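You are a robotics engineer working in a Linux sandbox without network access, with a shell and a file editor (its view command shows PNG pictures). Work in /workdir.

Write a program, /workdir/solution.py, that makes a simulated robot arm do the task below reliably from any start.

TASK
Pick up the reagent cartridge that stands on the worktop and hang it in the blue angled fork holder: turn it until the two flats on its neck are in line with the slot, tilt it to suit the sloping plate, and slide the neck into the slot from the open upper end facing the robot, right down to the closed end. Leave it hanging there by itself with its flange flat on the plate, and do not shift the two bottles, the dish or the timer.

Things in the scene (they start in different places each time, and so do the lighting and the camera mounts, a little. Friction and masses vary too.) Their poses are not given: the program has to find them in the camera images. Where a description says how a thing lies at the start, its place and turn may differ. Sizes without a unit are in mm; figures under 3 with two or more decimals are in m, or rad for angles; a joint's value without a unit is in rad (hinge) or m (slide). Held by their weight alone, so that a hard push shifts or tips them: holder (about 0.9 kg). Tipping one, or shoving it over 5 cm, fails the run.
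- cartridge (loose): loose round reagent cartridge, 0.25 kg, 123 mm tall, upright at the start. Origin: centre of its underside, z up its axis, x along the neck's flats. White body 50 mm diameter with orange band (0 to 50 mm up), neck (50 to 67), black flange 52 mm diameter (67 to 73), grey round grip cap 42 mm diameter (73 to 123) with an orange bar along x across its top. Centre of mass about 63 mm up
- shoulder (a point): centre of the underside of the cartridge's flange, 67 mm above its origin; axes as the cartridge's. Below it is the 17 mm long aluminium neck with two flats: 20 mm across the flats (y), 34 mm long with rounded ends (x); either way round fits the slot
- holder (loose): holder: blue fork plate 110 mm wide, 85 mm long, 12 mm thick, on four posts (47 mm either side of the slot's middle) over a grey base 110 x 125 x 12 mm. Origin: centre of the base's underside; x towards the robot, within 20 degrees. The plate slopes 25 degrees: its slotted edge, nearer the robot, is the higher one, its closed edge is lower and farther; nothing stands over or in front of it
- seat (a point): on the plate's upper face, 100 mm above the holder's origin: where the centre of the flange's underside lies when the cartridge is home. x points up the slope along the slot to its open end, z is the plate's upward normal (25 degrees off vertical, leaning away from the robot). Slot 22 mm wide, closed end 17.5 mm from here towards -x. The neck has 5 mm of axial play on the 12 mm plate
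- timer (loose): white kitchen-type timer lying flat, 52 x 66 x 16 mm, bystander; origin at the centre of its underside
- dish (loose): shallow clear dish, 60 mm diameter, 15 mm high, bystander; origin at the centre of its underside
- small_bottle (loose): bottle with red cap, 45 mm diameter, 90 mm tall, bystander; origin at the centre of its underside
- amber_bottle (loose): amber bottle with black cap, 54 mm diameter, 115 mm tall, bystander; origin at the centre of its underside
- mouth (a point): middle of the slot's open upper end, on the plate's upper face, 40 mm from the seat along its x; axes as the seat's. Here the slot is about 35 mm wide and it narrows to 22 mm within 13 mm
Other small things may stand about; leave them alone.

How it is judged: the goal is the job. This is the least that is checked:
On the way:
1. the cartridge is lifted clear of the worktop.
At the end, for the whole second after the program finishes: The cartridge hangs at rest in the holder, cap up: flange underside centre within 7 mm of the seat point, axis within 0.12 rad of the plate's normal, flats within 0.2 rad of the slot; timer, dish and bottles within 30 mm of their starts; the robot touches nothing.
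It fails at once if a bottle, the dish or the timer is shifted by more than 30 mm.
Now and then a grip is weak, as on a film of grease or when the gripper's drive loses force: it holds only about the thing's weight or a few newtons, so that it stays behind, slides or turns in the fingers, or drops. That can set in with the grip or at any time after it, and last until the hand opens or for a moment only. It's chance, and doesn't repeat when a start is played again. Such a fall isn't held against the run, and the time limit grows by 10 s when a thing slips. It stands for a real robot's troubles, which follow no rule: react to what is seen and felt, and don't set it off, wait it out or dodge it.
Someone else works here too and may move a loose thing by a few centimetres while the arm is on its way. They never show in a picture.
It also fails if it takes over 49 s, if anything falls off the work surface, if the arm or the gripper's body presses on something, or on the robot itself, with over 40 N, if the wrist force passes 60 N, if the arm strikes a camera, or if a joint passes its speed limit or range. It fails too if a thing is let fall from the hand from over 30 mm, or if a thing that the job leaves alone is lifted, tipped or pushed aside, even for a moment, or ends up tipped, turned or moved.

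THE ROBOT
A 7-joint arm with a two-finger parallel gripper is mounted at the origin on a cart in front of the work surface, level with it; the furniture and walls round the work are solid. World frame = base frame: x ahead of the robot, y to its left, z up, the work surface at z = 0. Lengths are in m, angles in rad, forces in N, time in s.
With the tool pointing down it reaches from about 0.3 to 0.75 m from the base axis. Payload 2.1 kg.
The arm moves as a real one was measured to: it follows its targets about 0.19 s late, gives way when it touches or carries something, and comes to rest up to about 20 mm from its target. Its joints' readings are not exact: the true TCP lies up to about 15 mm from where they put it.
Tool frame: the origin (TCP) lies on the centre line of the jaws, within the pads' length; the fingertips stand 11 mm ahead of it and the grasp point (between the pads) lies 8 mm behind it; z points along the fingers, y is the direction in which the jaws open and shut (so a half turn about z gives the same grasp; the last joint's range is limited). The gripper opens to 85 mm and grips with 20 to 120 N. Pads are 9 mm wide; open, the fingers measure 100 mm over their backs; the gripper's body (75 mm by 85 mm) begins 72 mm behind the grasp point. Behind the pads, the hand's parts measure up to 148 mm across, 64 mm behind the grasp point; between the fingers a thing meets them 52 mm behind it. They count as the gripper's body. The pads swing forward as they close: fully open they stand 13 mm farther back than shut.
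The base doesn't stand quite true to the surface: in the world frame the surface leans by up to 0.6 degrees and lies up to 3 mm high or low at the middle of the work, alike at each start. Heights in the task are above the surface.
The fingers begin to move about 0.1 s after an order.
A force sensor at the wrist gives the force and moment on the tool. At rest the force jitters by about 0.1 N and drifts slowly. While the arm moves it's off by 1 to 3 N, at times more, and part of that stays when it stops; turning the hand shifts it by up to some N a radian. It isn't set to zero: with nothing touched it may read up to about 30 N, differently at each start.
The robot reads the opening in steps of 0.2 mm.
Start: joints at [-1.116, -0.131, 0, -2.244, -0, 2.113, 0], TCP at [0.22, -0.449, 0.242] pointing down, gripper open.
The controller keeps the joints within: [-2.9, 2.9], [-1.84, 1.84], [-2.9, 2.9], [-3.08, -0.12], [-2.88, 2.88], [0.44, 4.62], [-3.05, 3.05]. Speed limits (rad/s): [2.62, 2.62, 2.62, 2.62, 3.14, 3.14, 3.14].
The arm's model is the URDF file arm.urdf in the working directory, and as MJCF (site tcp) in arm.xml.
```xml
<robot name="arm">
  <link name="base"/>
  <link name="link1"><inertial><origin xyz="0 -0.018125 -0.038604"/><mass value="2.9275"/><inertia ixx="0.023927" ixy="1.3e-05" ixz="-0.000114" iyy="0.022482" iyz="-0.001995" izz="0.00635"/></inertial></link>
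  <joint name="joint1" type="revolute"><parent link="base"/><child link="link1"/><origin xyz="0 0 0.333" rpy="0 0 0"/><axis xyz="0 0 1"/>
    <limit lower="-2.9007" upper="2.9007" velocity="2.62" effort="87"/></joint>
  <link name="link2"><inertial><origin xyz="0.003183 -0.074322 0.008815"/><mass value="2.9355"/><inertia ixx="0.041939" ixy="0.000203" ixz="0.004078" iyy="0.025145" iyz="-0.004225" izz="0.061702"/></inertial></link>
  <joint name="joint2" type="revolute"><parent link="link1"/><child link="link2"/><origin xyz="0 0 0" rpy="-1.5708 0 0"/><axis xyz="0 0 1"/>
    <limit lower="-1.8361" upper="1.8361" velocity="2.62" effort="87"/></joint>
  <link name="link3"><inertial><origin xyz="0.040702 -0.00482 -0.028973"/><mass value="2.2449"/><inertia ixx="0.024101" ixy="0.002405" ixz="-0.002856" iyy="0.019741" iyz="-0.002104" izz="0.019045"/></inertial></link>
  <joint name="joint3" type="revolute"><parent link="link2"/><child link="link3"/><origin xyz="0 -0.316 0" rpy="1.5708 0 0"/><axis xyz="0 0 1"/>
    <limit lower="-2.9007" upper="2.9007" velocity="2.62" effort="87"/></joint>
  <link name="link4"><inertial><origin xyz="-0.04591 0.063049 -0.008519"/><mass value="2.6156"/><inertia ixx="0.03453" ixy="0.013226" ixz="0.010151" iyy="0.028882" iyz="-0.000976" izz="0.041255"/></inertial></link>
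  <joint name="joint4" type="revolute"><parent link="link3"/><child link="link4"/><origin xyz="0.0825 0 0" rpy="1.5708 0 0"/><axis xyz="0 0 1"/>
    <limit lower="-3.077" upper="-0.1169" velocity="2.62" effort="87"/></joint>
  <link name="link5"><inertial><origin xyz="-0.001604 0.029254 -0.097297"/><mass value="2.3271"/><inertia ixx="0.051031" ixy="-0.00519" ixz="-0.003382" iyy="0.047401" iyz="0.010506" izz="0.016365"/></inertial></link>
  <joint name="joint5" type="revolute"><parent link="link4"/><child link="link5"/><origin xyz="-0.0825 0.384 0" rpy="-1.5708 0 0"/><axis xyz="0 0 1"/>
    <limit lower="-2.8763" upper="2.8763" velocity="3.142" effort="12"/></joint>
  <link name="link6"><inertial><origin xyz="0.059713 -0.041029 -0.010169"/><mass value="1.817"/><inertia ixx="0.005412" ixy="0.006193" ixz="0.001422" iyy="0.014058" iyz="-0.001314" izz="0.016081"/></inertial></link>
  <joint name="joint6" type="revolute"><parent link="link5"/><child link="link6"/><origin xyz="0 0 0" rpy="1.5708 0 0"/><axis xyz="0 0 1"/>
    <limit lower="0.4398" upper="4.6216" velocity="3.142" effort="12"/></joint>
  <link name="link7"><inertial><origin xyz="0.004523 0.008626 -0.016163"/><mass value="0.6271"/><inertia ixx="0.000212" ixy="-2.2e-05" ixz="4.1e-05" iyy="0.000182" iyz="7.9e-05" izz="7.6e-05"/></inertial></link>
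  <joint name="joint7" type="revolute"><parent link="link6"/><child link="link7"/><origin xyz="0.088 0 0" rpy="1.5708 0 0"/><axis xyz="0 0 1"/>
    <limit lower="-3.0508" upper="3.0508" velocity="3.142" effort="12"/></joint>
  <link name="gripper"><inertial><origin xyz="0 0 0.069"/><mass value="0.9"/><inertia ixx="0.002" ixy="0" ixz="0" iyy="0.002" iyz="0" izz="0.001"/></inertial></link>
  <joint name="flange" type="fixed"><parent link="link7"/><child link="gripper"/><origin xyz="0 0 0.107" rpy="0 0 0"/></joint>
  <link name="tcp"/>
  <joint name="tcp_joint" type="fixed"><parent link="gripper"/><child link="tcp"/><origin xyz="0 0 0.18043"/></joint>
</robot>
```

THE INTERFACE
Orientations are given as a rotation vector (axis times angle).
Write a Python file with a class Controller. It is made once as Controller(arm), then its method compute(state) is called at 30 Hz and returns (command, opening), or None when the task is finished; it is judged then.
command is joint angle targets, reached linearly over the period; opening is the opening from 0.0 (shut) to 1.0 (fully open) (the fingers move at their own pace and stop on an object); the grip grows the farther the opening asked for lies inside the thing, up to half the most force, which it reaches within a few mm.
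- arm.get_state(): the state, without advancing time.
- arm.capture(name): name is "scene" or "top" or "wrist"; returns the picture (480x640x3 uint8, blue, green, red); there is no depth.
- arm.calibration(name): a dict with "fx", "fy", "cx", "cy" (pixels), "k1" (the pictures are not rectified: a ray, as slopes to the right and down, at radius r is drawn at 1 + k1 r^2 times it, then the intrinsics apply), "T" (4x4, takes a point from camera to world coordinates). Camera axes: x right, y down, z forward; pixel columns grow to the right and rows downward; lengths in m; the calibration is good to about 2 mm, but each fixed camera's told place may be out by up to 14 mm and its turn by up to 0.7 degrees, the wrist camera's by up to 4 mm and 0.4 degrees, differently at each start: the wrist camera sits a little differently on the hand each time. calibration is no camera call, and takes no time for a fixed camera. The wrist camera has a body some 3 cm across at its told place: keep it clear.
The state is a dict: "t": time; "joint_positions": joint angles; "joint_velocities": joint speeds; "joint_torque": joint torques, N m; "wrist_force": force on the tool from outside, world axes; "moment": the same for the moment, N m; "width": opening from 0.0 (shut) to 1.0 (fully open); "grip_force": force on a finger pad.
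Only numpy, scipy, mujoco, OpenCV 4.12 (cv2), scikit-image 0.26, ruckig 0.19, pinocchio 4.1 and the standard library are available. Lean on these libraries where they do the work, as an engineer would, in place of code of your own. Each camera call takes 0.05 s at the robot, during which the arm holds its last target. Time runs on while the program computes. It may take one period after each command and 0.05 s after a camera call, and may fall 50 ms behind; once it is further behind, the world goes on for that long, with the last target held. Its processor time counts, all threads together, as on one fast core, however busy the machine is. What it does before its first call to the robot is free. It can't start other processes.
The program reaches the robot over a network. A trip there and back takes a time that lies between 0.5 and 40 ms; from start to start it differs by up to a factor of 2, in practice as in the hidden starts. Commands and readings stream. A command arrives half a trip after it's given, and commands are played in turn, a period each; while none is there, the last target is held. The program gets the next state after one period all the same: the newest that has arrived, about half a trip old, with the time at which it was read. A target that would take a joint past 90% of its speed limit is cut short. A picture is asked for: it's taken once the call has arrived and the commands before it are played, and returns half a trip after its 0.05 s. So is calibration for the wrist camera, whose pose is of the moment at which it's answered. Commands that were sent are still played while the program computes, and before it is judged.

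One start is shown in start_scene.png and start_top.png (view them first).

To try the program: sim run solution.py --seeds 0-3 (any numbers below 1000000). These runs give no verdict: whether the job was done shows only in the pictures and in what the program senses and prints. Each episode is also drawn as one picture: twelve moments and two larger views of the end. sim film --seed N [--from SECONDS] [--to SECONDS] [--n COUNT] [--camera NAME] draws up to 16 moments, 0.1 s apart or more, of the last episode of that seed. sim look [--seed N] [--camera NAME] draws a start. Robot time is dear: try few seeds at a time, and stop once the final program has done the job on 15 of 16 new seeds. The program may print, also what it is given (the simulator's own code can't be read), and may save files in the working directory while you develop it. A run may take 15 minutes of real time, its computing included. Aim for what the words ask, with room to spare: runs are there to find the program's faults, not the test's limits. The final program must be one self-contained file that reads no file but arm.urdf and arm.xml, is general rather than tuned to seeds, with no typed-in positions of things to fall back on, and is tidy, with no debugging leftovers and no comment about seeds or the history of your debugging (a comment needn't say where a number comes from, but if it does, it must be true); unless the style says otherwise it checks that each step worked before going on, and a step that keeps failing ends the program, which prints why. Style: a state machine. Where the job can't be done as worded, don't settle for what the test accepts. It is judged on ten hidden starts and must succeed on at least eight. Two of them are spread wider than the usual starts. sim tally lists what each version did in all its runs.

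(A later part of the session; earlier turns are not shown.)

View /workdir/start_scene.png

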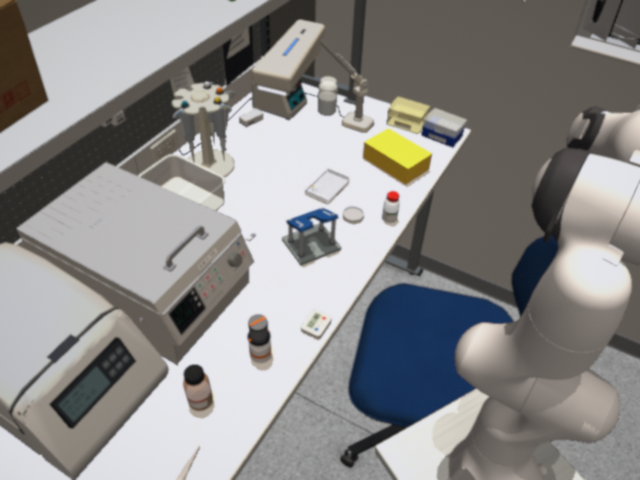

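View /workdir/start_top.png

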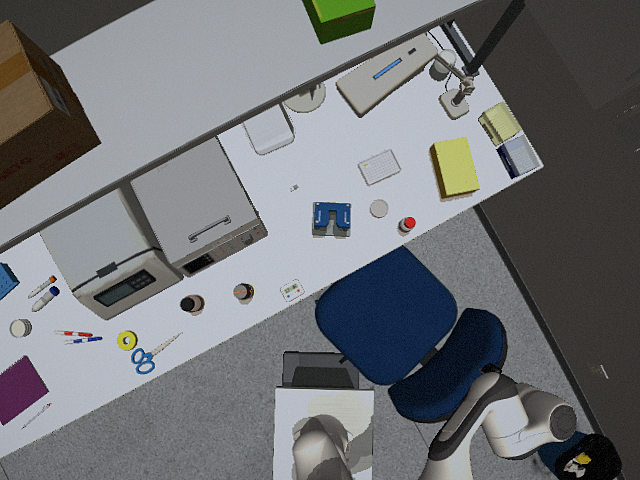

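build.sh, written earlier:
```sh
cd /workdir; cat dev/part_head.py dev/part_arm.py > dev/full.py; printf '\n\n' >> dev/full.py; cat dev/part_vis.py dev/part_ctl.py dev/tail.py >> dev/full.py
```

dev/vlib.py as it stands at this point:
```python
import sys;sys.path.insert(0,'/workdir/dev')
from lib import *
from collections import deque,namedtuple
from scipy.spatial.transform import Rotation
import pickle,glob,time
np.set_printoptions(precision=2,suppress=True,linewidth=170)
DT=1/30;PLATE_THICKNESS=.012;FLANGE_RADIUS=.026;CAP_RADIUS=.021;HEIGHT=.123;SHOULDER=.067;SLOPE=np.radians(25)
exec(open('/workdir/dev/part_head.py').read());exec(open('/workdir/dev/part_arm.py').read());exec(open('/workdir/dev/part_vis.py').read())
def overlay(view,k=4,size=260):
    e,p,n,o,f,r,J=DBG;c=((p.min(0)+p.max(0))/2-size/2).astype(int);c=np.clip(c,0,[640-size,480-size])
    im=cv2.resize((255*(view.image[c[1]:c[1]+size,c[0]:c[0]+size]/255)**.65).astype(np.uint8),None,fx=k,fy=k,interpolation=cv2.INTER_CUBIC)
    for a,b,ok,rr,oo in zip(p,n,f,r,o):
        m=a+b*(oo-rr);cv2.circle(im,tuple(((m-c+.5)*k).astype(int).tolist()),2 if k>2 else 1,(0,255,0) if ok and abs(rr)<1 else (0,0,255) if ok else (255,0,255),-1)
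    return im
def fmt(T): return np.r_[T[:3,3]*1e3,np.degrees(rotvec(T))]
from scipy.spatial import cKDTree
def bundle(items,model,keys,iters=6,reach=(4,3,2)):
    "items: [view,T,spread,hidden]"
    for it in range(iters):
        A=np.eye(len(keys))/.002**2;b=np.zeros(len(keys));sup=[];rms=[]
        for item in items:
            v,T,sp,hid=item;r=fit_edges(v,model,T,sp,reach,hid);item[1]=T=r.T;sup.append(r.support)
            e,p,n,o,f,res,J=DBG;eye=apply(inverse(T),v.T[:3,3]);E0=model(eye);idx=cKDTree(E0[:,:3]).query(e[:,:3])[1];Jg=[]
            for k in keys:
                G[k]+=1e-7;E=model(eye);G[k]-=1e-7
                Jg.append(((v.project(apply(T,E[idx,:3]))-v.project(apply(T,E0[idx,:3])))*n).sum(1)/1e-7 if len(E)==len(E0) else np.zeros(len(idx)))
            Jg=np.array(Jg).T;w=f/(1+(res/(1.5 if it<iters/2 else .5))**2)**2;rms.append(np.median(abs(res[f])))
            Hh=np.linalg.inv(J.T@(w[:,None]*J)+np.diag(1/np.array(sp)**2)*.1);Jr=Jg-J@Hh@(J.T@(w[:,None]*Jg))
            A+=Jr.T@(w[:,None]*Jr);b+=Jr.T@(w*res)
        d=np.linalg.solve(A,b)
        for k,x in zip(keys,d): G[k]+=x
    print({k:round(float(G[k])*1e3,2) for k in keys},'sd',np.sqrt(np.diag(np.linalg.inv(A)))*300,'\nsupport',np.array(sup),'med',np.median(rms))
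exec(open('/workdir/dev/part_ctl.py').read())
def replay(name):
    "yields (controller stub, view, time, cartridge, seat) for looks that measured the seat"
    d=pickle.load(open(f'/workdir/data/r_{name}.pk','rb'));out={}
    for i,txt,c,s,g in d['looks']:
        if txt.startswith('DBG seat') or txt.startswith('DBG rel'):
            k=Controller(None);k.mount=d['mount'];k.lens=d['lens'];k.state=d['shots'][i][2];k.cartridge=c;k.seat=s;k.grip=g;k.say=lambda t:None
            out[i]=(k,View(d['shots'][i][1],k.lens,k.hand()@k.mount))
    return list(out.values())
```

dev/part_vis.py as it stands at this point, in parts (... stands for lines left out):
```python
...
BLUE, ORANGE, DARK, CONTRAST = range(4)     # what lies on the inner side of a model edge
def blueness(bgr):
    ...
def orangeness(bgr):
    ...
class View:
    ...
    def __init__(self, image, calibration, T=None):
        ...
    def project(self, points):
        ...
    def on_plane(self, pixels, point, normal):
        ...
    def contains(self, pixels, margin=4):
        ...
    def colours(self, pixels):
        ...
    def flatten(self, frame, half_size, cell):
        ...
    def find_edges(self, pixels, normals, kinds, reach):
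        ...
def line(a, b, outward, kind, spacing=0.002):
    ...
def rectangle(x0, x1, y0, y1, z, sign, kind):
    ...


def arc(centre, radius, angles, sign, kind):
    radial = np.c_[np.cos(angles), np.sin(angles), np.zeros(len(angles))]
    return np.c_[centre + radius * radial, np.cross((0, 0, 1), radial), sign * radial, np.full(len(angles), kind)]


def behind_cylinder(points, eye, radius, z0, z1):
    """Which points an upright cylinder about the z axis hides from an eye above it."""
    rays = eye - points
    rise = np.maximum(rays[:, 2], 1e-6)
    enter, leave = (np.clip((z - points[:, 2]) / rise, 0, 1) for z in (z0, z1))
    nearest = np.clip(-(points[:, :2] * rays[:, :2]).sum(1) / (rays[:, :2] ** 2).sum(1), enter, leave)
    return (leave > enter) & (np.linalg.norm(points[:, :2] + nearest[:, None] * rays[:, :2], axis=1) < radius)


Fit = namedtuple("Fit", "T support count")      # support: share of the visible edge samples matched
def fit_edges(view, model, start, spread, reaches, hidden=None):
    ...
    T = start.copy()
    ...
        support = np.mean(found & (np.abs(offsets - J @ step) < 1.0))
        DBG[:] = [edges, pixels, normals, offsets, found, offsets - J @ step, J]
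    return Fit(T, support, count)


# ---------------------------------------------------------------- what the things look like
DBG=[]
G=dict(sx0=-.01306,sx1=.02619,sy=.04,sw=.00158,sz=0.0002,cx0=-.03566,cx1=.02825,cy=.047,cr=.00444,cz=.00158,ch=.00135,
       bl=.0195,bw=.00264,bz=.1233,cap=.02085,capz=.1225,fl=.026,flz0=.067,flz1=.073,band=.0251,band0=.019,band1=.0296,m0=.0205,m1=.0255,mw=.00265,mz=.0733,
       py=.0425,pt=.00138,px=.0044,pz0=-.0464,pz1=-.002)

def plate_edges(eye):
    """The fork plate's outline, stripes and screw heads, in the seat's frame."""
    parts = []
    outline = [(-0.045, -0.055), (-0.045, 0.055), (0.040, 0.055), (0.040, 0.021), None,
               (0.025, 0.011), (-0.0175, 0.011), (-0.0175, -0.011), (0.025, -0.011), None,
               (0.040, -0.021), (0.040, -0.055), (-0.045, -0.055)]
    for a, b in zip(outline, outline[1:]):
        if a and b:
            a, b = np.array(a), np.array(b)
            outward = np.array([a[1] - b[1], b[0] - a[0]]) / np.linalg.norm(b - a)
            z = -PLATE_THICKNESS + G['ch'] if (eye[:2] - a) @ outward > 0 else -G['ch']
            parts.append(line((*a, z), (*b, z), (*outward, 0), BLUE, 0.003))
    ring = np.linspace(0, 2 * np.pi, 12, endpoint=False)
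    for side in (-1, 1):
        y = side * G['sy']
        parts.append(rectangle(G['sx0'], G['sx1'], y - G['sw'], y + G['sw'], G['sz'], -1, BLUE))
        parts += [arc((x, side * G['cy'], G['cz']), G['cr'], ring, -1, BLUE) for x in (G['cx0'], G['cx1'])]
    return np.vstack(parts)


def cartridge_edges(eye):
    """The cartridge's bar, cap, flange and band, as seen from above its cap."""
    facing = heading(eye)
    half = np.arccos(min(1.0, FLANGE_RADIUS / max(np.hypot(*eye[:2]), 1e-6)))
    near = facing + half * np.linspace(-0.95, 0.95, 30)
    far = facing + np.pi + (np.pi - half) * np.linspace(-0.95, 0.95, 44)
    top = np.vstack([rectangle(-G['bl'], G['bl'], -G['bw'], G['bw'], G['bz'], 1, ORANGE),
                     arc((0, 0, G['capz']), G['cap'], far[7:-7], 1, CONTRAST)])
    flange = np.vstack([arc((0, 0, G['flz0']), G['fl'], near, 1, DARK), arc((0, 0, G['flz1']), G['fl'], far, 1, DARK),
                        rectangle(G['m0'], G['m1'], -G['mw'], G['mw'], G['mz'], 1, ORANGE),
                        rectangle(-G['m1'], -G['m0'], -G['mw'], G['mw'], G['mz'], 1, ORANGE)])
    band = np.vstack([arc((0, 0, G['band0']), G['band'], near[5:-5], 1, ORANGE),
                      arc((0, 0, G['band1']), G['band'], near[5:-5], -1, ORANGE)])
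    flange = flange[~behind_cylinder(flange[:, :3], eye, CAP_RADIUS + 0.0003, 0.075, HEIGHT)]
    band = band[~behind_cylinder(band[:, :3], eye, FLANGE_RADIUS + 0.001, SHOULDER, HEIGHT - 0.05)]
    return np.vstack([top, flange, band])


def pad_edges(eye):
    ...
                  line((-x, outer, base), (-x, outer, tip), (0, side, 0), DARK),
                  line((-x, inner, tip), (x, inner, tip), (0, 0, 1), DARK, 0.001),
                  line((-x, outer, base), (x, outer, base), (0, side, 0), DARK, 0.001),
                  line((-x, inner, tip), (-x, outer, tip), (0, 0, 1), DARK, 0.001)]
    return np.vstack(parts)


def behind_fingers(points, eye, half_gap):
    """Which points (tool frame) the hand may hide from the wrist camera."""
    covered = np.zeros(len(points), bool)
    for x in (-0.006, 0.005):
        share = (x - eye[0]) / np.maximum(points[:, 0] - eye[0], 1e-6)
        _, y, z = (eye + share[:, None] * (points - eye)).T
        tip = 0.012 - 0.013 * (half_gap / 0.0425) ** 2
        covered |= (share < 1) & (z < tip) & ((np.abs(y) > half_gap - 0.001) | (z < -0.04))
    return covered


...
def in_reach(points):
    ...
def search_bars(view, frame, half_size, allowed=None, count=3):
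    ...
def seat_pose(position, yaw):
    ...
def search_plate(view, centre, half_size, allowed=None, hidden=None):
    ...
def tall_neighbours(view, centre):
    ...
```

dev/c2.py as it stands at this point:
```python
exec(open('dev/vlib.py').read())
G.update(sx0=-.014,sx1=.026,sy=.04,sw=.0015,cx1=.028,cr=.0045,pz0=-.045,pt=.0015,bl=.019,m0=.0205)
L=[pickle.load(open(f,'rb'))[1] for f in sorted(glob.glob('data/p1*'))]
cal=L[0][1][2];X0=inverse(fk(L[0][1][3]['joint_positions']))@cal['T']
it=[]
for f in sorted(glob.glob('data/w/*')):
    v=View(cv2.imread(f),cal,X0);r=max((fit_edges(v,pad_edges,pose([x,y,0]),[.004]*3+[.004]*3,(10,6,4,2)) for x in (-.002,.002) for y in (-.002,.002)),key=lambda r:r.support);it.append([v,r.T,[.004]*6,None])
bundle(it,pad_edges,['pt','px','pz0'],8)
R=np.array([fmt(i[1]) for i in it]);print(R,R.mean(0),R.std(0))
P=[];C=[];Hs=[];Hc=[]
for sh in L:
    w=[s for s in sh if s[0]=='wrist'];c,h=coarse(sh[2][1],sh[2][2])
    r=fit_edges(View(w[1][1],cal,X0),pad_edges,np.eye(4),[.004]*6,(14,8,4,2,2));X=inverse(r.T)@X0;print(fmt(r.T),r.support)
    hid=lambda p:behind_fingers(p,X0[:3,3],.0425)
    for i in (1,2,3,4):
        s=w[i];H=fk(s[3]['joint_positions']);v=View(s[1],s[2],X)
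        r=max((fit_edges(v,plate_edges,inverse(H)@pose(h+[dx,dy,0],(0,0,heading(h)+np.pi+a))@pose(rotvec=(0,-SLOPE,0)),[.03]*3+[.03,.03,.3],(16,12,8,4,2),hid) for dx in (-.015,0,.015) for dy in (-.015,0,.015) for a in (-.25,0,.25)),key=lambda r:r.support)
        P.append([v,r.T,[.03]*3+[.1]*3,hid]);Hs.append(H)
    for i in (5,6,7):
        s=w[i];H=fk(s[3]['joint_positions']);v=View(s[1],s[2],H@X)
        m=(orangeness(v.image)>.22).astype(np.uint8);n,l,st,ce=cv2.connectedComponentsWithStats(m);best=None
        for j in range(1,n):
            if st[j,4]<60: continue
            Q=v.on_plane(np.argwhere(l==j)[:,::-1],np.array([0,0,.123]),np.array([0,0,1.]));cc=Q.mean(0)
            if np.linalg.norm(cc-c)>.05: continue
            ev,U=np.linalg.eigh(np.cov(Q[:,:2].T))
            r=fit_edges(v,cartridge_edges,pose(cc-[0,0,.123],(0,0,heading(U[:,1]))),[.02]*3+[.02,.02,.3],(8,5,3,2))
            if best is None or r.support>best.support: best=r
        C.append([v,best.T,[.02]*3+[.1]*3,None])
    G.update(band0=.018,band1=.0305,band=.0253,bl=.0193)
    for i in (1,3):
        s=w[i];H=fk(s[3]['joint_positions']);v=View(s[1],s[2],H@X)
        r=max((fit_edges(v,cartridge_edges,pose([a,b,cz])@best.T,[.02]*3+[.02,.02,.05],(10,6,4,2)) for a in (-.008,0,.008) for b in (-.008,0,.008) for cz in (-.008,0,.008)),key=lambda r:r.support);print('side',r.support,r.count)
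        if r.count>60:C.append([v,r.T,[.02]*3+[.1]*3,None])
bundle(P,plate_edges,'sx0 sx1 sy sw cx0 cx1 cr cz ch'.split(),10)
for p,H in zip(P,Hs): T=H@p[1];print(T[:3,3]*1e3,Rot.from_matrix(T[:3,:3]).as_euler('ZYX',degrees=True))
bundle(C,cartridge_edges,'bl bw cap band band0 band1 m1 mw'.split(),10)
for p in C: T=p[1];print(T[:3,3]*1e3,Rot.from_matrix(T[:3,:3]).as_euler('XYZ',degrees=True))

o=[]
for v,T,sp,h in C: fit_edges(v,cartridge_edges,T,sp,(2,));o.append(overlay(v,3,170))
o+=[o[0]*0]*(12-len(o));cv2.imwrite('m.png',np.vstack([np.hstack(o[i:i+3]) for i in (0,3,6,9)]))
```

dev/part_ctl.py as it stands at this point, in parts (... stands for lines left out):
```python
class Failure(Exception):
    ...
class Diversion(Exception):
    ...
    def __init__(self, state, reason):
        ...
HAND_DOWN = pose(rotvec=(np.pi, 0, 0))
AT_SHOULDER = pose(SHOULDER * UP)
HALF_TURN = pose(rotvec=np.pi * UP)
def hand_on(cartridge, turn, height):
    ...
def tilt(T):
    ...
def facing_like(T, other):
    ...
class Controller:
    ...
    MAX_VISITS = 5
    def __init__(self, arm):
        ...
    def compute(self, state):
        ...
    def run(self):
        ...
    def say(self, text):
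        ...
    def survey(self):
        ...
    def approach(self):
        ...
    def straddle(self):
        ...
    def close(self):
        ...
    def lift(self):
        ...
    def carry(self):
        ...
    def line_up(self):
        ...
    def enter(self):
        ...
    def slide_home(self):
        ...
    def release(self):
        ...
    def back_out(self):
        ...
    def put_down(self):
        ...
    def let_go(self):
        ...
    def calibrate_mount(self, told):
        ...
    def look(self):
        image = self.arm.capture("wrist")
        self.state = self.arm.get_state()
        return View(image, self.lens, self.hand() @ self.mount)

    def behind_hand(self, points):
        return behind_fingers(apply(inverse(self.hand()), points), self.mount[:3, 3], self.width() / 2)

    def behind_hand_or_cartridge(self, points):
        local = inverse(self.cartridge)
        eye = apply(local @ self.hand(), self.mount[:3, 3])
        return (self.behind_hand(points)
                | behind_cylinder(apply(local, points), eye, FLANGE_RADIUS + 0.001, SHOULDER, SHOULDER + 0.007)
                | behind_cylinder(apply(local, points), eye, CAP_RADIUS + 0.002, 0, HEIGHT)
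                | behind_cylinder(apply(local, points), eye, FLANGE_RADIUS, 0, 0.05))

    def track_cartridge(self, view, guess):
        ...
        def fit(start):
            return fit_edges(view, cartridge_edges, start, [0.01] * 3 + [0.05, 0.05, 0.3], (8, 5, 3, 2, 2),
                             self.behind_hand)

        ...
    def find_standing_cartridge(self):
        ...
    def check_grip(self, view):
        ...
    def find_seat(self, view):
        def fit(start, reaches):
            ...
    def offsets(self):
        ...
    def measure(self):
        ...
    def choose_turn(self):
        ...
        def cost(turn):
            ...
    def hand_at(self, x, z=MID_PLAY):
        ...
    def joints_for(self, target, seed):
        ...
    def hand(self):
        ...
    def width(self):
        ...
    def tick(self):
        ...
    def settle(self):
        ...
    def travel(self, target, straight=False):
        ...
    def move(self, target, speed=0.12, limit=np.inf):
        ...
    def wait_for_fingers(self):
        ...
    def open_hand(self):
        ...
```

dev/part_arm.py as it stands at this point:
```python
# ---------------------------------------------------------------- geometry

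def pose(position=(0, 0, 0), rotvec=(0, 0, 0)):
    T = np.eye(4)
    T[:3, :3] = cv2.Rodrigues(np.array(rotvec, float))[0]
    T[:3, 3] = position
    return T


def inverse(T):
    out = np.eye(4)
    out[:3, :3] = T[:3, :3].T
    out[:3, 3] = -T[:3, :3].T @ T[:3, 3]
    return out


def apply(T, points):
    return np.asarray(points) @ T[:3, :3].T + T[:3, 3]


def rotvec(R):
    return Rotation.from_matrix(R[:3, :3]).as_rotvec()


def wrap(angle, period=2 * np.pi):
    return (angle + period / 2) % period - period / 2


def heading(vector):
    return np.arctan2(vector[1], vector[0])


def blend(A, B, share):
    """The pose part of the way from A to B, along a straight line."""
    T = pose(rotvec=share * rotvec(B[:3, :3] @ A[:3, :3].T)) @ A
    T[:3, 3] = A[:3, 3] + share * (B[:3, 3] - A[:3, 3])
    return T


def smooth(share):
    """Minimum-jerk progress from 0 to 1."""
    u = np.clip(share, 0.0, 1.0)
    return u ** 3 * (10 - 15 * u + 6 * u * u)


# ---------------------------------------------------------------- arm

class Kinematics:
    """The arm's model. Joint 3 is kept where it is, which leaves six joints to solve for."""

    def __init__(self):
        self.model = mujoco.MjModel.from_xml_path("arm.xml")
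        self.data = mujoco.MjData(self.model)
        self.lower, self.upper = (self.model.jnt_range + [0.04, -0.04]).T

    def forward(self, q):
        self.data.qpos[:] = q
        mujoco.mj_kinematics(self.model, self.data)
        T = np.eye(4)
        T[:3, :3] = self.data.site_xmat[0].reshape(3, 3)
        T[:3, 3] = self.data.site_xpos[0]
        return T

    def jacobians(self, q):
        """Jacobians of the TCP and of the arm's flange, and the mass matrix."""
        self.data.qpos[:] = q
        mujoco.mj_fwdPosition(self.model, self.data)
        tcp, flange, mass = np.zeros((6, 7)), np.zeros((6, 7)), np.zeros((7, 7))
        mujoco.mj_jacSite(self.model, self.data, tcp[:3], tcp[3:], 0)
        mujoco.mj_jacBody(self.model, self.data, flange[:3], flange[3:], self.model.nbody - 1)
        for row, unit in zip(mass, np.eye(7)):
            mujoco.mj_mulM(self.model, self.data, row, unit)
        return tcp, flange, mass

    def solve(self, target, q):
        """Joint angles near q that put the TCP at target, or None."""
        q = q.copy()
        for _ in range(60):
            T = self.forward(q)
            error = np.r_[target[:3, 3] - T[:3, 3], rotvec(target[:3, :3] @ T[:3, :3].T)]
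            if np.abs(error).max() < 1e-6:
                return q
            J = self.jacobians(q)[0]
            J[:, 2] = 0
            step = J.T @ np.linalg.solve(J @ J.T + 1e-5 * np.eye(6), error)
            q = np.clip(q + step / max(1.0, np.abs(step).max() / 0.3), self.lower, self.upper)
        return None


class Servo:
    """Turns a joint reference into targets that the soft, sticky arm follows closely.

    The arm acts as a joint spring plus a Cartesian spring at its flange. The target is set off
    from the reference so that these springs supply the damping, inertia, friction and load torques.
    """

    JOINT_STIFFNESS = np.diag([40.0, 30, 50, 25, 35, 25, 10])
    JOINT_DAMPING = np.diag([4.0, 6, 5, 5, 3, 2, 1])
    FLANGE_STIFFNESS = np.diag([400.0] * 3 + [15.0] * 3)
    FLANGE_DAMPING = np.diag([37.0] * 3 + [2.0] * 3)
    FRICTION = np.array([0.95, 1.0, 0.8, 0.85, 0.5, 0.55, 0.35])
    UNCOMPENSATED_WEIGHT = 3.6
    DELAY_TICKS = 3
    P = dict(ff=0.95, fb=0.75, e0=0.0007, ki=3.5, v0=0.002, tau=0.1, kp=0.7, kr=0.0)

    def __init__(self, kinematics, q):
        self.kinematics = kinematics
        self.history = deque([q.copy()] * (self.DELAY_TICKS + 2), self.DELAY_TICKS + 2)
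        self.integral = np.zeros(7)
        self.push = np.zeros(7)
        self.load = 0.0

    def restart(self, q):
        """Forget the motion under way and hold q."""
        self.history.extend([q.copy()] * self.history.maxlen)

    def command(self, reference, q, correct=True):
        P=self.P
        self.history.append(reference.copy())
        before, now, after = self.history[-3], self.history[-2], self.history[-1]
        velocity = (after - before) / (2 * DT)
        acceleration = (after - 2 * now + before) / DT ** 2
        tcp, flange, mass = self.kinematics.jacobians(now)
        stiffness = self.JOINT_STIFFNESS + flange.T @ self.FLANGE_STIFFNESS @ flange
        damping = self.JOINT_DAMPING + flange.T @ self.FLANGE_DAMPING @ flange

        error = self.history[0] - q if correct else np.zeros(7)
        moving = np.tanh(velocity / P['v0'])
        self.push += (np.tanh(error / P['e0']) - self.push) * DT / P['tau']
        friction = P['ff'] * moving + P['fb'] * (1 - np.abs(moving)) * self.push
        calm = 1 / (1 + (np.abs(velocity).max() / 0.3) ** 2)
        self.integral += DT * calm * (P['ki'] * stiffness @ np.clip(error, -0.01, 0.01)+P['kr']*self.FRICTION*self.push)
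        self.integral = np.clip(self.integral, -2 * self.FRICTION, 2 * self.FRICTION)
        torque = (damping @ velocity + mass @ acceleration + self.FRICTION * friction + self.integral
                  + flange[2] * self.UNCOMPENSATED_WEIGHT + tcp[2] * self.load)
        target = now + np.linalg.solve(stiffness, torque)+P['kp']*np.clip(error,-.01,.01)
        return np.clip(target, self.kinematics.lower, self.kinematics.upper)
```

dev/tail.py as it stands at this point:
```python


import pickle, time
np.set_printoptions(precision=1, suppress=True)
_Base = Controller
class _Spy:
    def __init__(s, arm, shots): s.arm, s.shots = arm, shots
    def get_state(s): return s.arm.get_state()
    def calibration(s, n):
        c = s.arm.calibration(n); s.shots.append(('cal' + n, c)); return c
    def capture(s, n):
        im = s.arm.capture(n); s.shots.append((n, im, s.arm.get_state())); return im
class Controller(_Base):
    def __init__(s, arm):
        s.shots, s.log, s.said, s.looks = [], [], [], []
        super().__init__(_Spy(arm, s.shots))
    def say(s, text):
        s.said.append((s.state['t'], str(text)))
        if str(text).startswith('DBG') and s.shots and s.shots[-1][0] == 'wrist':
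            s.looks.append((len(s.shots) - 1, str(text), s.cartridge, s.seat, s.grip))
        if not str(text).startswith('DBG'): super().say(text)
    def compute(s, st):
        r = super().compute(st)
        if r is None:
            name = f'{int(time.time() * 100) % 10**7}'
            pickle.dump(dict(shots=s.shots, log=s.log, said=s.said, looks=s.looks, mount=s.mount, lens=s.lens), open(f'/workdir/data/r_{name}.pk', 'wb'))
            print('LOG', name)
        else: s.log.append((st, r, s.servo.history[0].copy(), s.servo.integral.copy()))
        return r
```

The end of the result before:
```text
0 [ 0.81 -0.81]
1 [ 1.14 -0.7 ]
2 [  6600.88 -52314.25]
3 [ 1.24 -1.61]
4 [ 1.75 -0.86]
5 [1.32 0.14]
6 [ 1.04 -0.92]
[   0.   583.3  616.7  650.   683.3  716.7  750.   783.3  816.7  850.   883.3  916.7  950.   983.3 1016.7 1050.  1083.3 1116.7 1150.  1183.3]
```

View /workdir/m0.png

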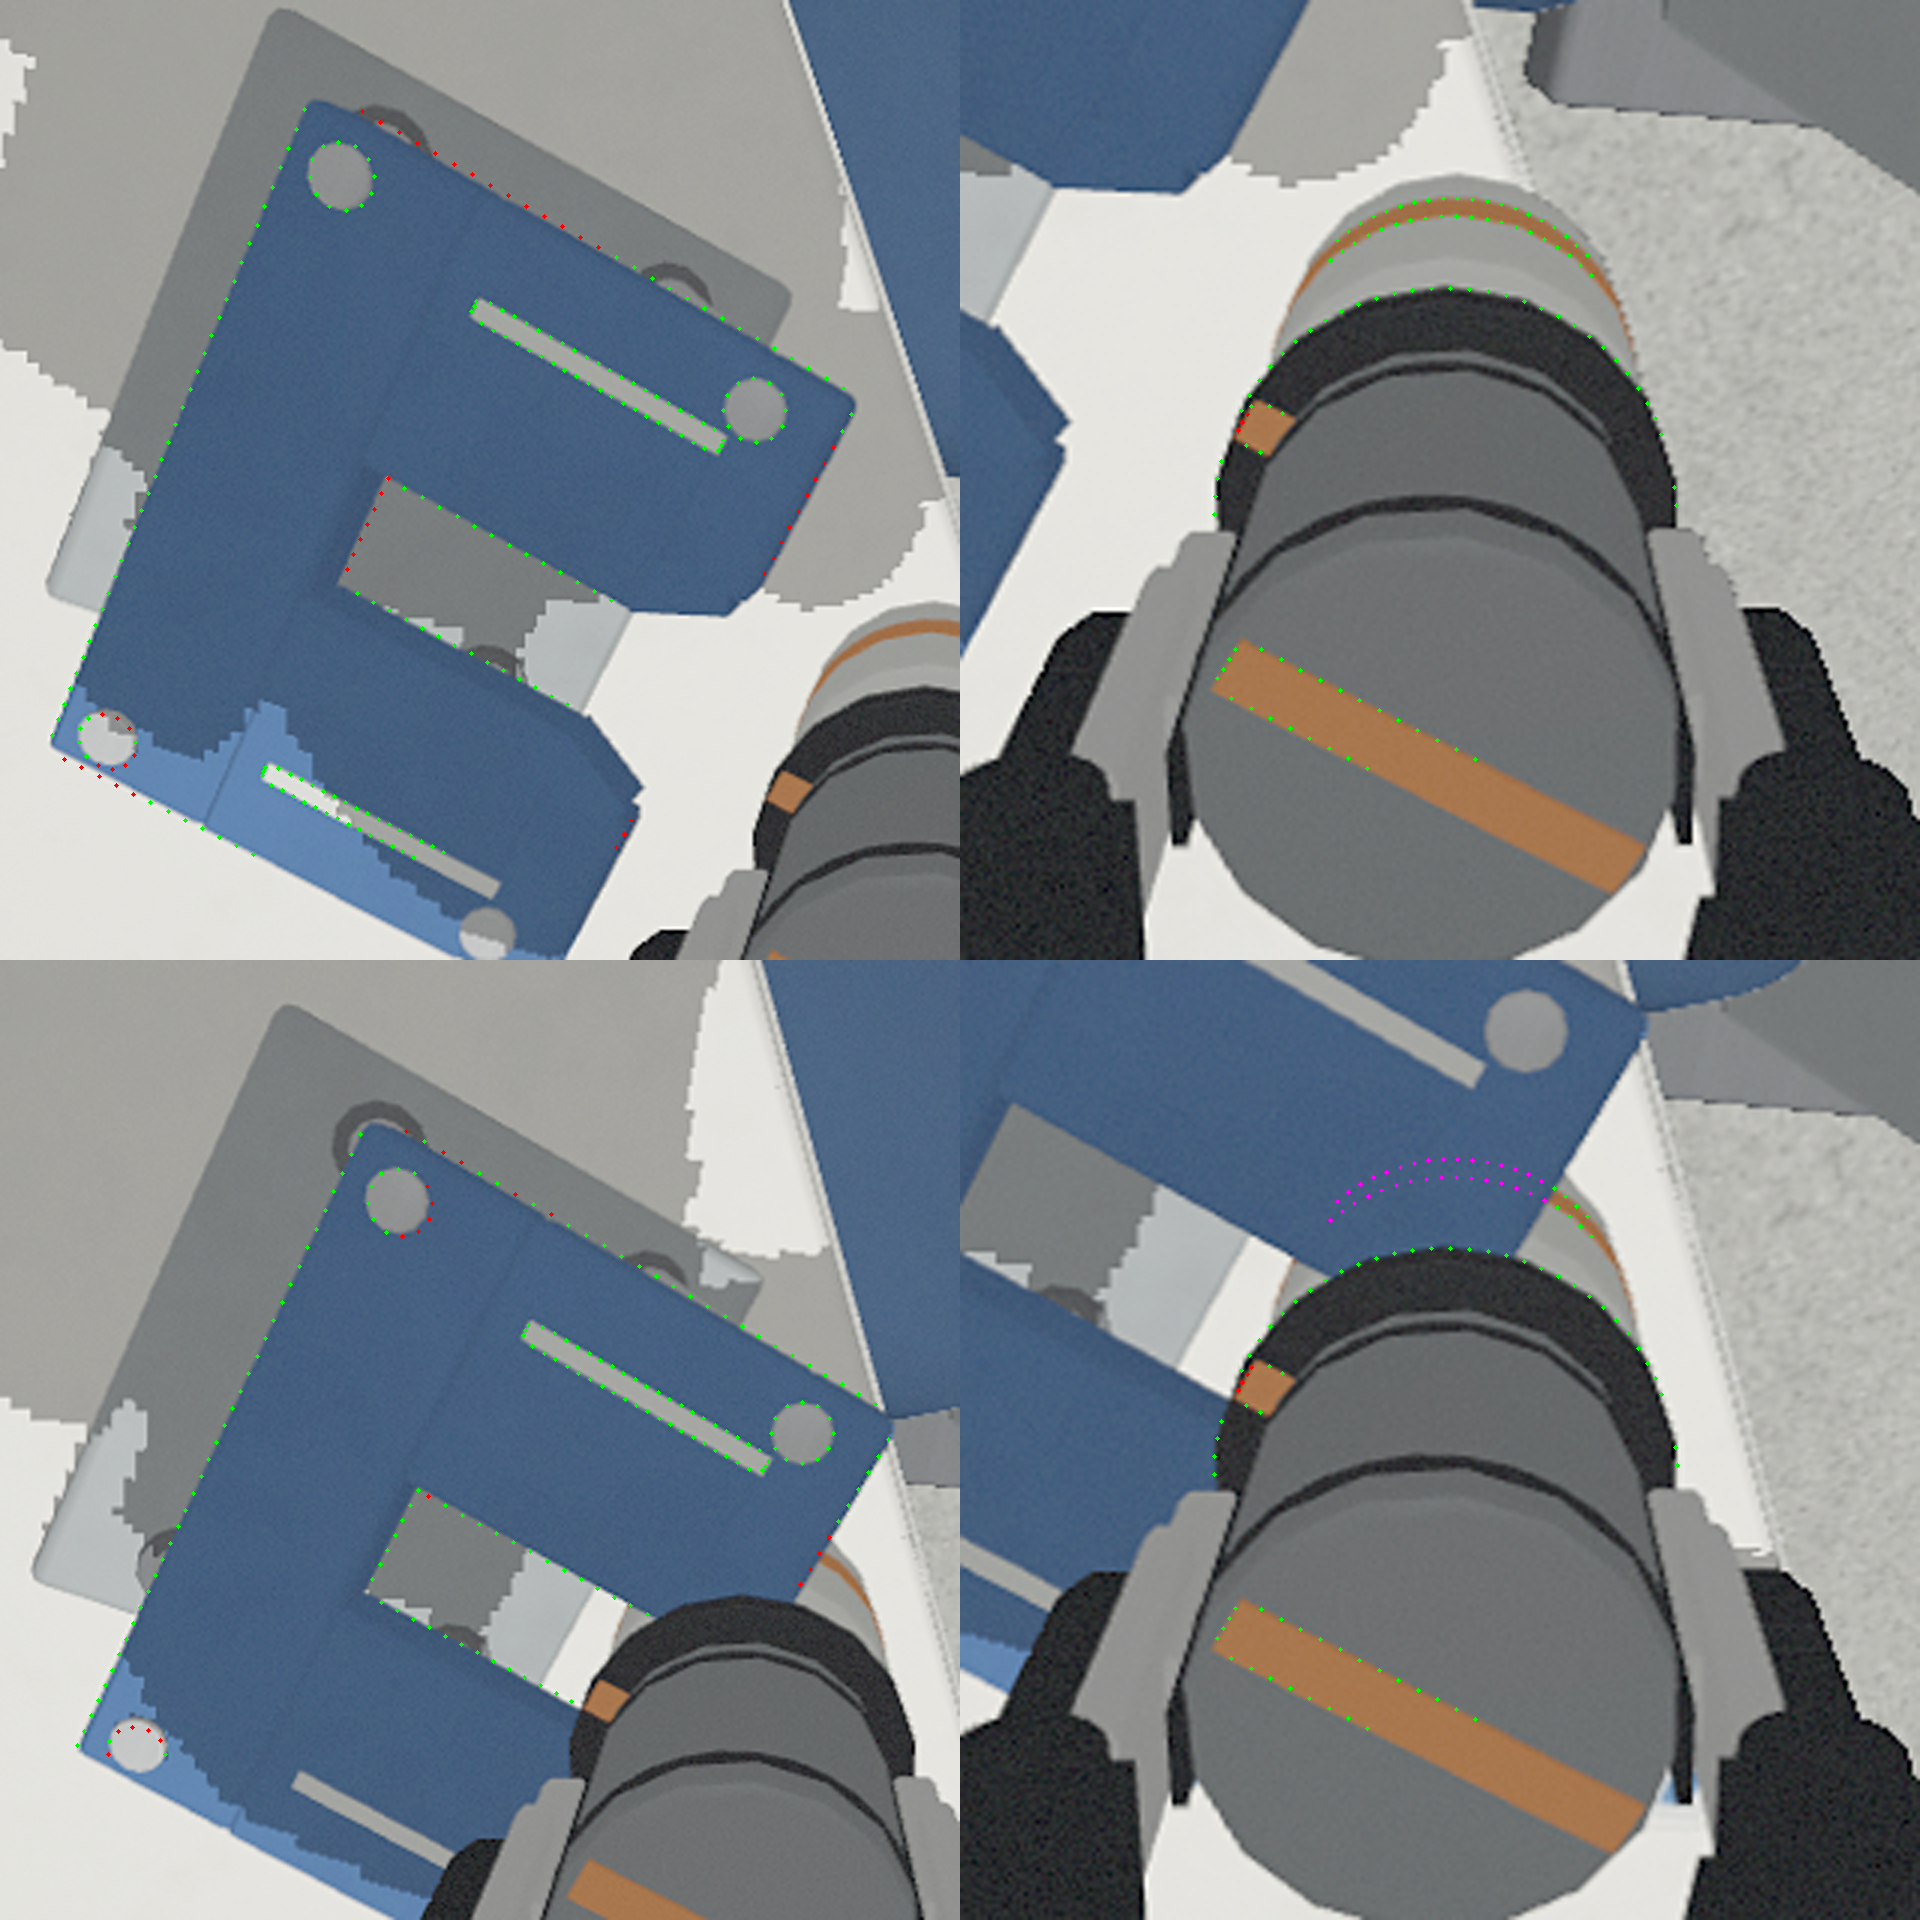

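```bash
cd /workdir; python - <<'E'
s=open('/workdir/dev/part_vis.py').read()
s=s.replace("((np.abs(y) > half_gap - 0.001) | (z < -0.04))","((np.abs(y) > half_gap - 0.001) | (z < -0.072))")
a=s.index("    outline = [(-0.045");b=s.index("    ring = np")
s=s[:a]+'''    B,F,W,S,C=G['back'],G['front'],G['hw'],G['slot'],G['closed']
    outline = [(B, -W), (B, W), (F, W), (F, 0.021), None,
               (0.025, S), (C, S), (C, -S), (0.025, -S), None,
               (F, -0.021), (F, -W), (B, -W)]
    for a, b in zip(outline, outline[1:]):
        if a and b:
            a, b = np.array([*a, 0]), np.array([*b, 0])
            outward = np.cross(UP, b - a) / np.linalg.norm(b - a)
            # The outline runs along the lower edge of a wall that faces the eye. The edges are rounded.
            sight = np.array([(eye - a) @ outward, eye[2]])
            sideways, upward = np.array([sight[1], -sight[0]]) / np.linalg.norm(sight)
            R = G['ch'] if abs(a[1])>.015 else G['ch2']
            level = R - G['th'] if sight[0] > 0 else -R
            shift = R * (sideways - 1) * outward + (level + R * upward) * UP
            parts.append(line(a + shift, b + shift, outward, BLUE, 0.0031))
'''+s[b:]
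s=s.replace("ch=.00135,","ch=.001,ch2=.001,th=.012,back=-.045,front=.04,hw=.055,slot=.011,closed=-.0175,")
open('/workdir/dev/part_vis.py','w').write(s)
E
cat > dev/c5.py <<'E'
src=open('dev/c2.py').read()
src=src.replace("G.update(sx0=-.014,sx1=.026,sy=.04,sw=.0015,cx1=.028,cr=.0045,pz0=-.045,pt=.0015,bl=.019,m0=.0205)","").replace("G.update(band0=.018,band1=.0305,band=.0253,bl=.0193)","")
a=src.index("it=[]");b=src.index("P=[];C=[]");exec(src[:a]+src[b:src.index("bundle(P")])
P=[p for i,p in enumerate(P) if i!=2];Hs.pop(2)
for n in sys.argv[1:]:
  for k,v in replay(n):
    P.append([v,k.seat,[.03]*3+[.1]*3,k.behind_hand_or_cartridge]);Hs.append(np.eye(4));C.append([v,k.cartridge,[.02]*3+[.1]*3,k.behind_hand])
pickle.dump(0,open('/dev/null','wb'))
E
cat > dev/c6.py <<'E'
exec(open('dev/c5.py').read())
bundle(P,plate_edges,'sx0 sx1 sy sw cx0 cx1 cr cz ch ch2 th back front slot sz'.split(),10)
for p,H in zip(P,Hs): T=H@p[1];print(T[:3,3]*1e3,Rot.from_matrix(T[:3,:3]).as_euler('ZYX',degrees=True))
rows={}
for v,T,sp,h in C:
    r=fit_edges(v,cartridge_edges,T,sp,(3,2),h);e,p,n,o,f,res,J=DBG
    if np.linalg.norm(v.T[:3,3]-r.T[:3,3])>.31: continue
    for key,z in (('cap',G['capz']),('fl0',.067),('b0',G['band0']),('b1',G['band1'])):
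        m=(abs(e[:,2]-z)<1e-6)&f&(abs(res)<1.2);rows.setdefault(key,[]).append(np.c_[np.arctan2(e[m,1],e[m,0]),res[m]])
for k,r in rows.items():
    r=np.vstack(r);print(k,len(r),{N:np.round(2*np.mean((r[:,1]-r[:,1].mean())*np.exp(1j*N*r[:,0])),2) for N in (12,14,16,18,20,24,28,32)})
E
python dev/c6.py 1784059
```

```text
[(np.int32(37), array([0.35, 0.36, 0.12]))]
[(np.int32(777), array([0.51, 0.13, 0.1 ]))]
[ 1.16  1.73 -2.19 -0.1   0.02 -0.08] 1.0
side 0.9805825242718447 103
side 1.0 62
[(np.int32(30), array([0.45, 0.21, 0.12]))]
[(np.int32(745), array([ 0.63, -0.04,  0.1 ]))]
[ 1.74 -2.12 -2.71 -0.24  0.   -0.08] 1.0
side 1.0 69
side 0.9642857142857143 84
{'sx0': -11.94, 'sx1': 28.27, 'sy': 39.98, 'sw': 1.58, 'cx0': -35.73, 'cx1': 30.2, 'cr': 4.43, 'cz': 1.15, 'ch': 2.65, 'ch2': 2.1, 'th': 12.51, 'back': -45.26, 'front': 42.09, 'slot': 11.02, 'sz': 0.03} sd [0.06 0.07 0.01 0.01 0.05 0.07 0.01 0.11 0.16 0.19 0.2  0.05 0.06 0.02 0.11] 
support [0.99 0.99 0.99 0.99 0.99 1.   0.99 0.2  1.   1.   1.  ] med 0.07416028118698564
[530.53 109.21 109.12] [-163.49  -23.6     1.58]
[528.55 111.74 108.26] [-163.31  -23.67    1.58]
[528.45 111.76 108.74] [-163.26  -23.73    1.32]
[634.27 -45.3  110.1 ] [159.15 -23.03   1.19]
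[632.96 -42.08 109.49] [159.37 -23.07   1.14]
[632.   -44.98 108.4 ] [159.15 -22.89   1.73]
[632.99 -42.06 110.03] [159.48 -23.13   0.8 ]
[634.88 -36.05 107.38] [158.92 -21.54   1.78]
[631.57 -44.39 109.23] [159.19 -23.07   1.49]
[631.5  -43.95 108.83] [159.19 -23.17   1.45]
[631.5  -43.59 108.69] [159.2  -23.1    1.38]
cap 116 {12: np.complex128(0.03+0.12j), 14: np.complex128(-0.05+0.06j), 16: np.complex128(0.42+0.01j), 18: np.complex128(-0.03-0.1j), 20: np.complex128(0.05-0.07j), 24: np.complex128(0.03-0.02j), 28: np.complex128(0.04+0.03j), 32: np.complex128(0.12+0.03j)}
fl0 120 {12: np.complex128(0.04+0.01j), 14: np.complex128(-0.02+0.09j), 16: np.complex128(-0.07+0.08j), 18: np.complex128(0.31+0.04j), 20: np.complex128(-0.09-0.01j), 24: np.complex128(0.04+0.05j), 28: np.complex128(0.04+0.02j), 32: np.complex128(0.04+0.03j)}
b0 60 {12: np.complex128(-0.07+0.03j), 14: np.complex128(0.05-0.02j), 16: np.complex128(-0.01+0.07j), 18: np.complex128(0.02-0.04j), 20: np.complex128(0.04+0.02j), 24: np.complex128(0.04-0.04j), 28: np.complex128(-0.01-0.05j), 32: np.complex128(0.05+0.03j)}
b1 60 {12: np.complex128(0.04+0.02j), 14: np.complex128(0.01j), 16: np.complex128(0.1-0.13j), 18: np.complex128(-0.24-0j), 20: np.complex128(0.09+0.1j), 24: np.complex128(0.06-0.01j), 28: np.complex128(-0-0.03j), 32: np.complex128(-0.02+0j)}
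```

```bash
cd /workdir; python - <<'E'
s=open('/workdir/dev/part_vis.py').read()
a=s.index("def arc(");b=s.index("def behind_cyl")
s=s[:a]+'''def arc(centre, radius, angles, sign, kind, facets=360):
    """Samples on a circle, or on the regular polygon with a corner on the x axis that stands for it."""
    pitch = 2 * np.pi / facets
    facing = (angles // pitch + 0.5) * pitch
    radial, outward = (np.c_[np.cos(a), np.sin(a), np.zeros(len(a))] for a in (angles, facing))
    points = centre + radial * (radius * np.cos(pitch / 2) / np.cos(angles - facing))[:, None]
    return np.c_[points, np.cross(UP, outward), sign * outward, np.full(len(angles), kind)]


'''+s[b:]
s=s.replace("far[7:-7], 1, CONTRAST)","far[7:-7], 1, CONTRAST, 16)").replace("near, 1, DARK)","near, 1, DARK, 18)").replace("far, 1, DARK)","far, 1, DARK, 18)").replace("near[5:-5], 1, ORANGE)","near[5:-5], 1, ORANGE, 18)").replace("near[5:-5], -1, ORANGE)","near[5:-5], -1, ORANGE, 18)")
s=s.replace("def plate_edges","""G.update({k:v/1e3 for k,v in {'sx0': -11.94, 'sx1': 28.27, 'sy': 39.98, 'sw': 1.58, 'cx0': -35.73, 'cx1': 30.2, 'cr': 4.43, 'cz': 1.15, 'ch': 2.65, 'ch2': 2.1, 'th': 12.51, 'back': -45.26, 'front': 42.09, 'slot': 11.02, 'sz': 0.03,'cap':21}.items()})

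def plate_edges""")
open('/workdir/dev/part_vis.py','w').write(s)
E
cat > dev/c6.py <<'E'
exec(open('dev/c5.py').read())
G0=dict(G)
for keys in ('bl bw band band0 band1 m1 mw','bl bw band band0 band1 m1 mw flz0 flz1 capz mz','bl bw band band0 band1 m1 mw flz0 flz1 capz mz cap'):
    G.update(G0)
    bundle(C,cartridge_edges,keys.split(),10)
    for p in C: T=p[1]@AT_SHOULDER;print(T[:3,3]*1e3,Rot.from_matrix(T[:3,:3]).as_euler('XYZ',degrees=True))
    for i in (-3,-2,-1): print('rel',fmt(inverse(fit_edges(P[i][0],plate_edges,P[i][1],P[i][2],(8,5,3,2),P[i][3]).T)@C[i][1]@AT_SHOULDER))
E
python dev/c6.py 1784059 | tail -n +9
```

```text
side 1.0 69
side 0.9880952380952381 84
{'bl': 19.62, 'bw': 2.72, 'band': 25.06, 'band0': 19.78, 'band1': 30.3, 'm1': 25.5, 'mw': 2.65} sd [0.02 0.01 0.04 0.23 0.19 0.6  0.03] 
support [0.94 0.98 0.86 0.99 1.   0.98 1.   1.   1.   0.98 0.98 0.98 0.93 0.77] med 0.13178200416719074
[371.76 346.27  68.38] [ -0.38  -1.32 179.35]
[369.17 347.5   68.78] [ -0.37  -0.94 179.71]
[369.09 347.36  69.22] [ -0.36  -0.98 179.35]
[373.42 341.83  64.53] [ -2.07  -1.77 179.36]
[370.7  339.59  62.43] [ -2.27  -1.74 179.05]
[456.71 199.23  68.28] [  -1.16   -1.17 -139.18]
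[454.48 201.54  69.27] [  -1.    -1.  -138.9]
[454.47 201.53  69.28] [  -0.99   -1.   -138.93]
[456.32 195.7   63.94] [  -2.57   -1.75 -139.49]
[452.15 196.23  58.5 ] [  -3.63   -2.   -139.69]
[561.59 -10.19 203.74] [  8.68  23.18 158.17]
[559.96 -18.58 144.11] [  4.48  20.49 158.22]
[575.96 -24.08 135.35] [  4.64  20.36 158.57]
[591.47 -27.68 127.82] [  4.44  20.08 158.58]
rel [83.69  1.37  2.22  1.72  2.37 -0.84]
rel [64.65  1.18  1.14  1.57  2.52 -0.43]
rel [47.12 -0.65  0.74  1.71  2.75 -0.5 ]
{'bl': 19.45, 'bw': 2.67, 'band': 25.1, 'band0': 19.08, 'band1': 29.96, 'm1': 25.5, 'mw': 2.64, 'flz0': 67.59, 'flz1': 72.33, 'capz': 121.65, 'mz': 73.39} sd [0.04 0.01 0.06 0.34 0.28 0.6  0.03 0.16 0.22 0.08 0.16] 
support [0.99 0.99 0.87 1.   1.   0.99 1.   1.   1.   0.99 0.99 0.99 0.94 0.79] med 0.12478509691257259
[371.32 346.13  70.37] [ -0.27  -1.31 179.43]
[368.63 347.2   71.12] [ -0.2   -1.26 179.74]
[368.57 347.15  71.38] [ -0.15  -1.26 179.57]
[373.62 340.79  66.26] [ -1.1   -1.61 179.49]
[371.37 338.03  64.79] [ -1.04  -1.17 179.05]
[456.39 199.14  70.28] [  -1.09   -1.33 -139.21]
[454.01 201.39  71.41] [  -0.88   -1.3  -138.96]
[454.   201.38  71.42] [  -0.87   -1.3  -138.97]
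[456.6  194.83  65.33] [  -1.59   -1.43 -139.58]
[452.8  195.07  60.11] [  -2.35   -1.27 -139.6 ]
[562.5  -11.23 205.67] [  9.34  23.13 157.87]
[560.77 -19.46 146.1 ] [  5.11  20.44 157.96]
[576.78 -24.94 137.27] [  5.25  20.28 158.3 ]
[592.32 -28.57 129.83] [  5.08  19.98 158.29]
rel [83.48  1.97  4.46  1.14  2.2  -0.87]
rel [64.42  1.75  3.31  1.01  2.39 -0.48]
rel [46.89 -0.06  3.01  1.11  2.63 -0.56]
{'bl': 19.29, 'bw': 2.66, 'band': 25.17, 'band0': 18.12, 'band1': 29.22, 'm1': 25.5, 'mw': 2.64, 'flz0': 67.36, 'flz1': 71.45, 'capz': 122.16, 'mz': 73.01, 'cap': 20.58} sd [0.04 0.01 0.06 0.35 0.28 0.6  0.03 0.16 0.23 0.09 0.16 0.04] 
support [0.96 0.99 0.88 1.   1.   0.99 1.   1.   1.   1.   0.99 0.99 0.94 0.79] med 0.11690939641609727
[370.98 346.    72.84] [ -0.09  -1.66 179.43]
[368.43 347.1   72.34] [ -0.05  -1.52 179.72]
[368.4  347.05  72.49] [ -0.04  -1.51 179.6 ]
[373.68 340.41  67.43] [ -0.52  -1.48 179.54]
[371.5  337.6   65.96] [ -0.42  -0.95 179.17]
[456.17 199.09  72.34] [  -1.02   -1.55 -139.22]
[453.8  201.33  72.7 ] [  -0.77   -1.57 -138.94]
[453.8  201.33  72.69] [  -0.76   -1.56 -138.96]
[456.62 194.84  65.82] [  -1.09   -1.22 -139.6 ]
[453.06 194.61  61.35] [  -1.61   -0.87 -139.46]
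[562.64 -11.25 205.93] [  9.62  23.25 157.87]
[560.91 -19.49 146.42] [  5.4   20.55 157.96]
[576.92 -24.98 137.63] [  5.55  20.39 158.3 ]
[592.44 -28.59 130.15] [  5.36  20.11 158.31]
rel [83.48  1.95  4.81  0.94  2.   -0.77]
rel [64.43  1.75  3.7   0.8   2.18 -0.37]
rel [46.9  -0.08  3.35  0.91  2.41 -0.44]
```

```bash
cd /workdir; python - <<'E'
s=open('/workdir/dev/part_vis.py').read()
s=s.replace("'cap':21}","'cap':21,'bl': 19.45, 'bw': 2.67, 'band': 25.1, 'band0': 19.08, 'band1': 29.96, 'mw': 2.64, 'flz0': 67.59, 'flz1': 72.33, 'capz': 121.65, 'mz': 73.39}")
s=s.replace('''def behind_fingers(''','''def behind_plate(points, eye):
    """Which points (seat frame) the plate may hide from an eye above it."""
    share = (-PLATE_THICKNESS / 2 - points[:, 2]) / (eye[2] - points[:, 2])
    x, y, _ = (points + share[:, None] * (eye - points)).T
    return (share > 0) & (np.abs(x) < 0.048) & (np.abs(y) < 0.058)


def behind_fingers(''')
open('/workdir/dev/part_vis.py','w').write(s)
s=open('/workdir/dev/part_ctl.py').read()
s=s.replace('''    def behind_hand_or_cartridge(''','''    def behind_hand_or_plate(self, points):
        local = inverse(self.seat)
        eye = apply(local @ self.hand(), self.mount[:3, 3])
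        return self.behind_hand(points) | behind_plate(apply(local, points), eye)

    def behind_hand_or_cartridge(''').replace("""                             self.behind_hand)""","""                             self.behind_hand_or_plate)""")
open('/workdir/dev/part_ctl.py','w').write(s)
s=open('/workdir/dev/part_arm.py').read().replace("DELAY_TICKS = 3","DELAY_TICKS = 4");open('/workdir/dev/part_arm.py','w').write(s)
s=open('/workdir/dev/tail.py').read().replace("if not str(text).startswith('DBG'):","if not str(text).startswith('DBG') or 'rel' in str(text):");open('/workdir/dev/tail.py','w').write(s)
E
sh dev/build.sh; sim run dev/full.py --seeds 0-2
```

```text
seed 0: ran (23.46 s, 0.47 s of it while the program computed)
  peaks (forces smoothed over 0.04 s; joint_speed as a share of its limit): {'wrist_N': 5.62, 'joint_speed': 0.65}
  printed:
      0.0 s  survey
      0.6 s  approach
      3.1 s  straddle
      6.4 s  close
      6.8 s  lift
      9.5 s  carry
     12.3 s  line_up
     13.7 s  DBG rel [81.5  0.9  2.8  6.7 -2.1]
     14.6 s  DBG rel [63.7 -0.1  2.8  0.5 -2.1]
     14.6 s  enter
     16.0 s  DBG rel [46.8 -0.4  2.8  2.  -0.8]
     17.3 s  DBG rel [29.7  0.   2.6  4.7  0.6]
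     17.3 s  slide_home
     17.4 s  DBG rel [29.7  0.   2.7  6.6  0.2]
     18.9 s  DBG rel [2.8 0.5 2.3 3.3 1.3]
     20.2 s  DBG rel [-0.2  0.7  0.2  0.6  0.5]
     20.2 s  release
     22.1 s  flange 1.9 mm from the seat, lean 0.009 rad, twist -0.001 rad
     22.1 s  done: the cartridge hangs in the holder
    LOG 1806903
seed 1: ran (23.72 s, 0.55 s of it while the program computed)
  peaks (forces smoothed over 0.04 s; joint_speed as a share of its limit): {'wrist_N': 5.38, 'joint_speed': 0.59}
  printed:
      0.0 s  survey
      0.6 s  approach
      3.4 s  straddle
      5.8 s  close
      6.2 s  lift
      9.0 s  carry
     10.9 s  the holder is not where it was
     10.9 s  carry
     11.9 s  line_up
     13.3 s  DBG rel [81.5  2.2  3.5  1.5 -2. ]
     14.4 s  DBG rel [63.9  1.9  2.4  2.4 -1.9]
     15.1 s  DBG rel [63.6  0.1  2.4  3.2  1.3]
     15.1 s  enter
     16.4 s  DBG rel [46.4  0.7  3.   2.7  0.4]
     17.8 s  DBG rel [29.5  0.3  2.4  6.8 -1.9]
     17.8 s  slide_home
     17.8 s  DBG rel [29.5  0.3  2.4  7.5 -1.9]
     19.4 s  DBG rel [2.8 0.7 2.2 5.1 1.3]
     20.7 s  DBG rel [-0.4 -0.3 -0.4  1.1 -1.2]
     20.7 s  release
     22.3 s  flange 1.7 mm from the seat, lean 0.016 rad, twist 0.002 rad
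     22.3 s  done: the cartridge hangs in the holder
    LOG 1807196
seed 2: ran (22.76 s, 0.57 s of it while the program computed)
  peaks (forces smoothed over 0.04 s; joint_speed as a share of its limit): {'wrist_N': 4.11, 'joint_speed': 0.57}; upsets: ['cartridge was moved 19 mm at 3.3 s']
  printed:
      0.0 s  survey
      0.6 s  approach
      2.9 s  straddle
      6.2 s  close
      6.6 s  lift
      9.4 s  carry
     11.5 s  line_up
     13.0 s  DBG rel [81.3  0.7  2.4  6.7 -2.6]
     14.1 s  DBG rel [63.1  0.4  2.5  2.  -2.4]
     14.1 s  enter
     15.4 s  DBG rel [46.4 -0.   3.3  3.  -0.8]
     16.8 s  DBG rel [29.6  0.2  2.5  4.2  2.8]
     16.8 s  slide_home
     16.9 s  DBG rel [29.6  0.2  2.6  5.2  1.4]
     18.4 s  DBG rel [2.7 0.3 2.1 3.2 2.6]
     19.7 s  DBG rel [-0.2  0.5 -0.1  0.7  0.7]
     19.7 s  release
     21.4 s  flange 2.5 mm from the seat, lean 0.008 rad, twist 0.002 rad
     21.4 s  done: the cartridge hangs in the holder
    LOG 1806647
seed 0 drawn, picture: /workdir/pics/film_7_0.png
seed 1 drawn, picture: /workdir/pics/film_7_1.png
seed 2 drawn, picture: /workdir/pics/film_7_2.png
3 run
```

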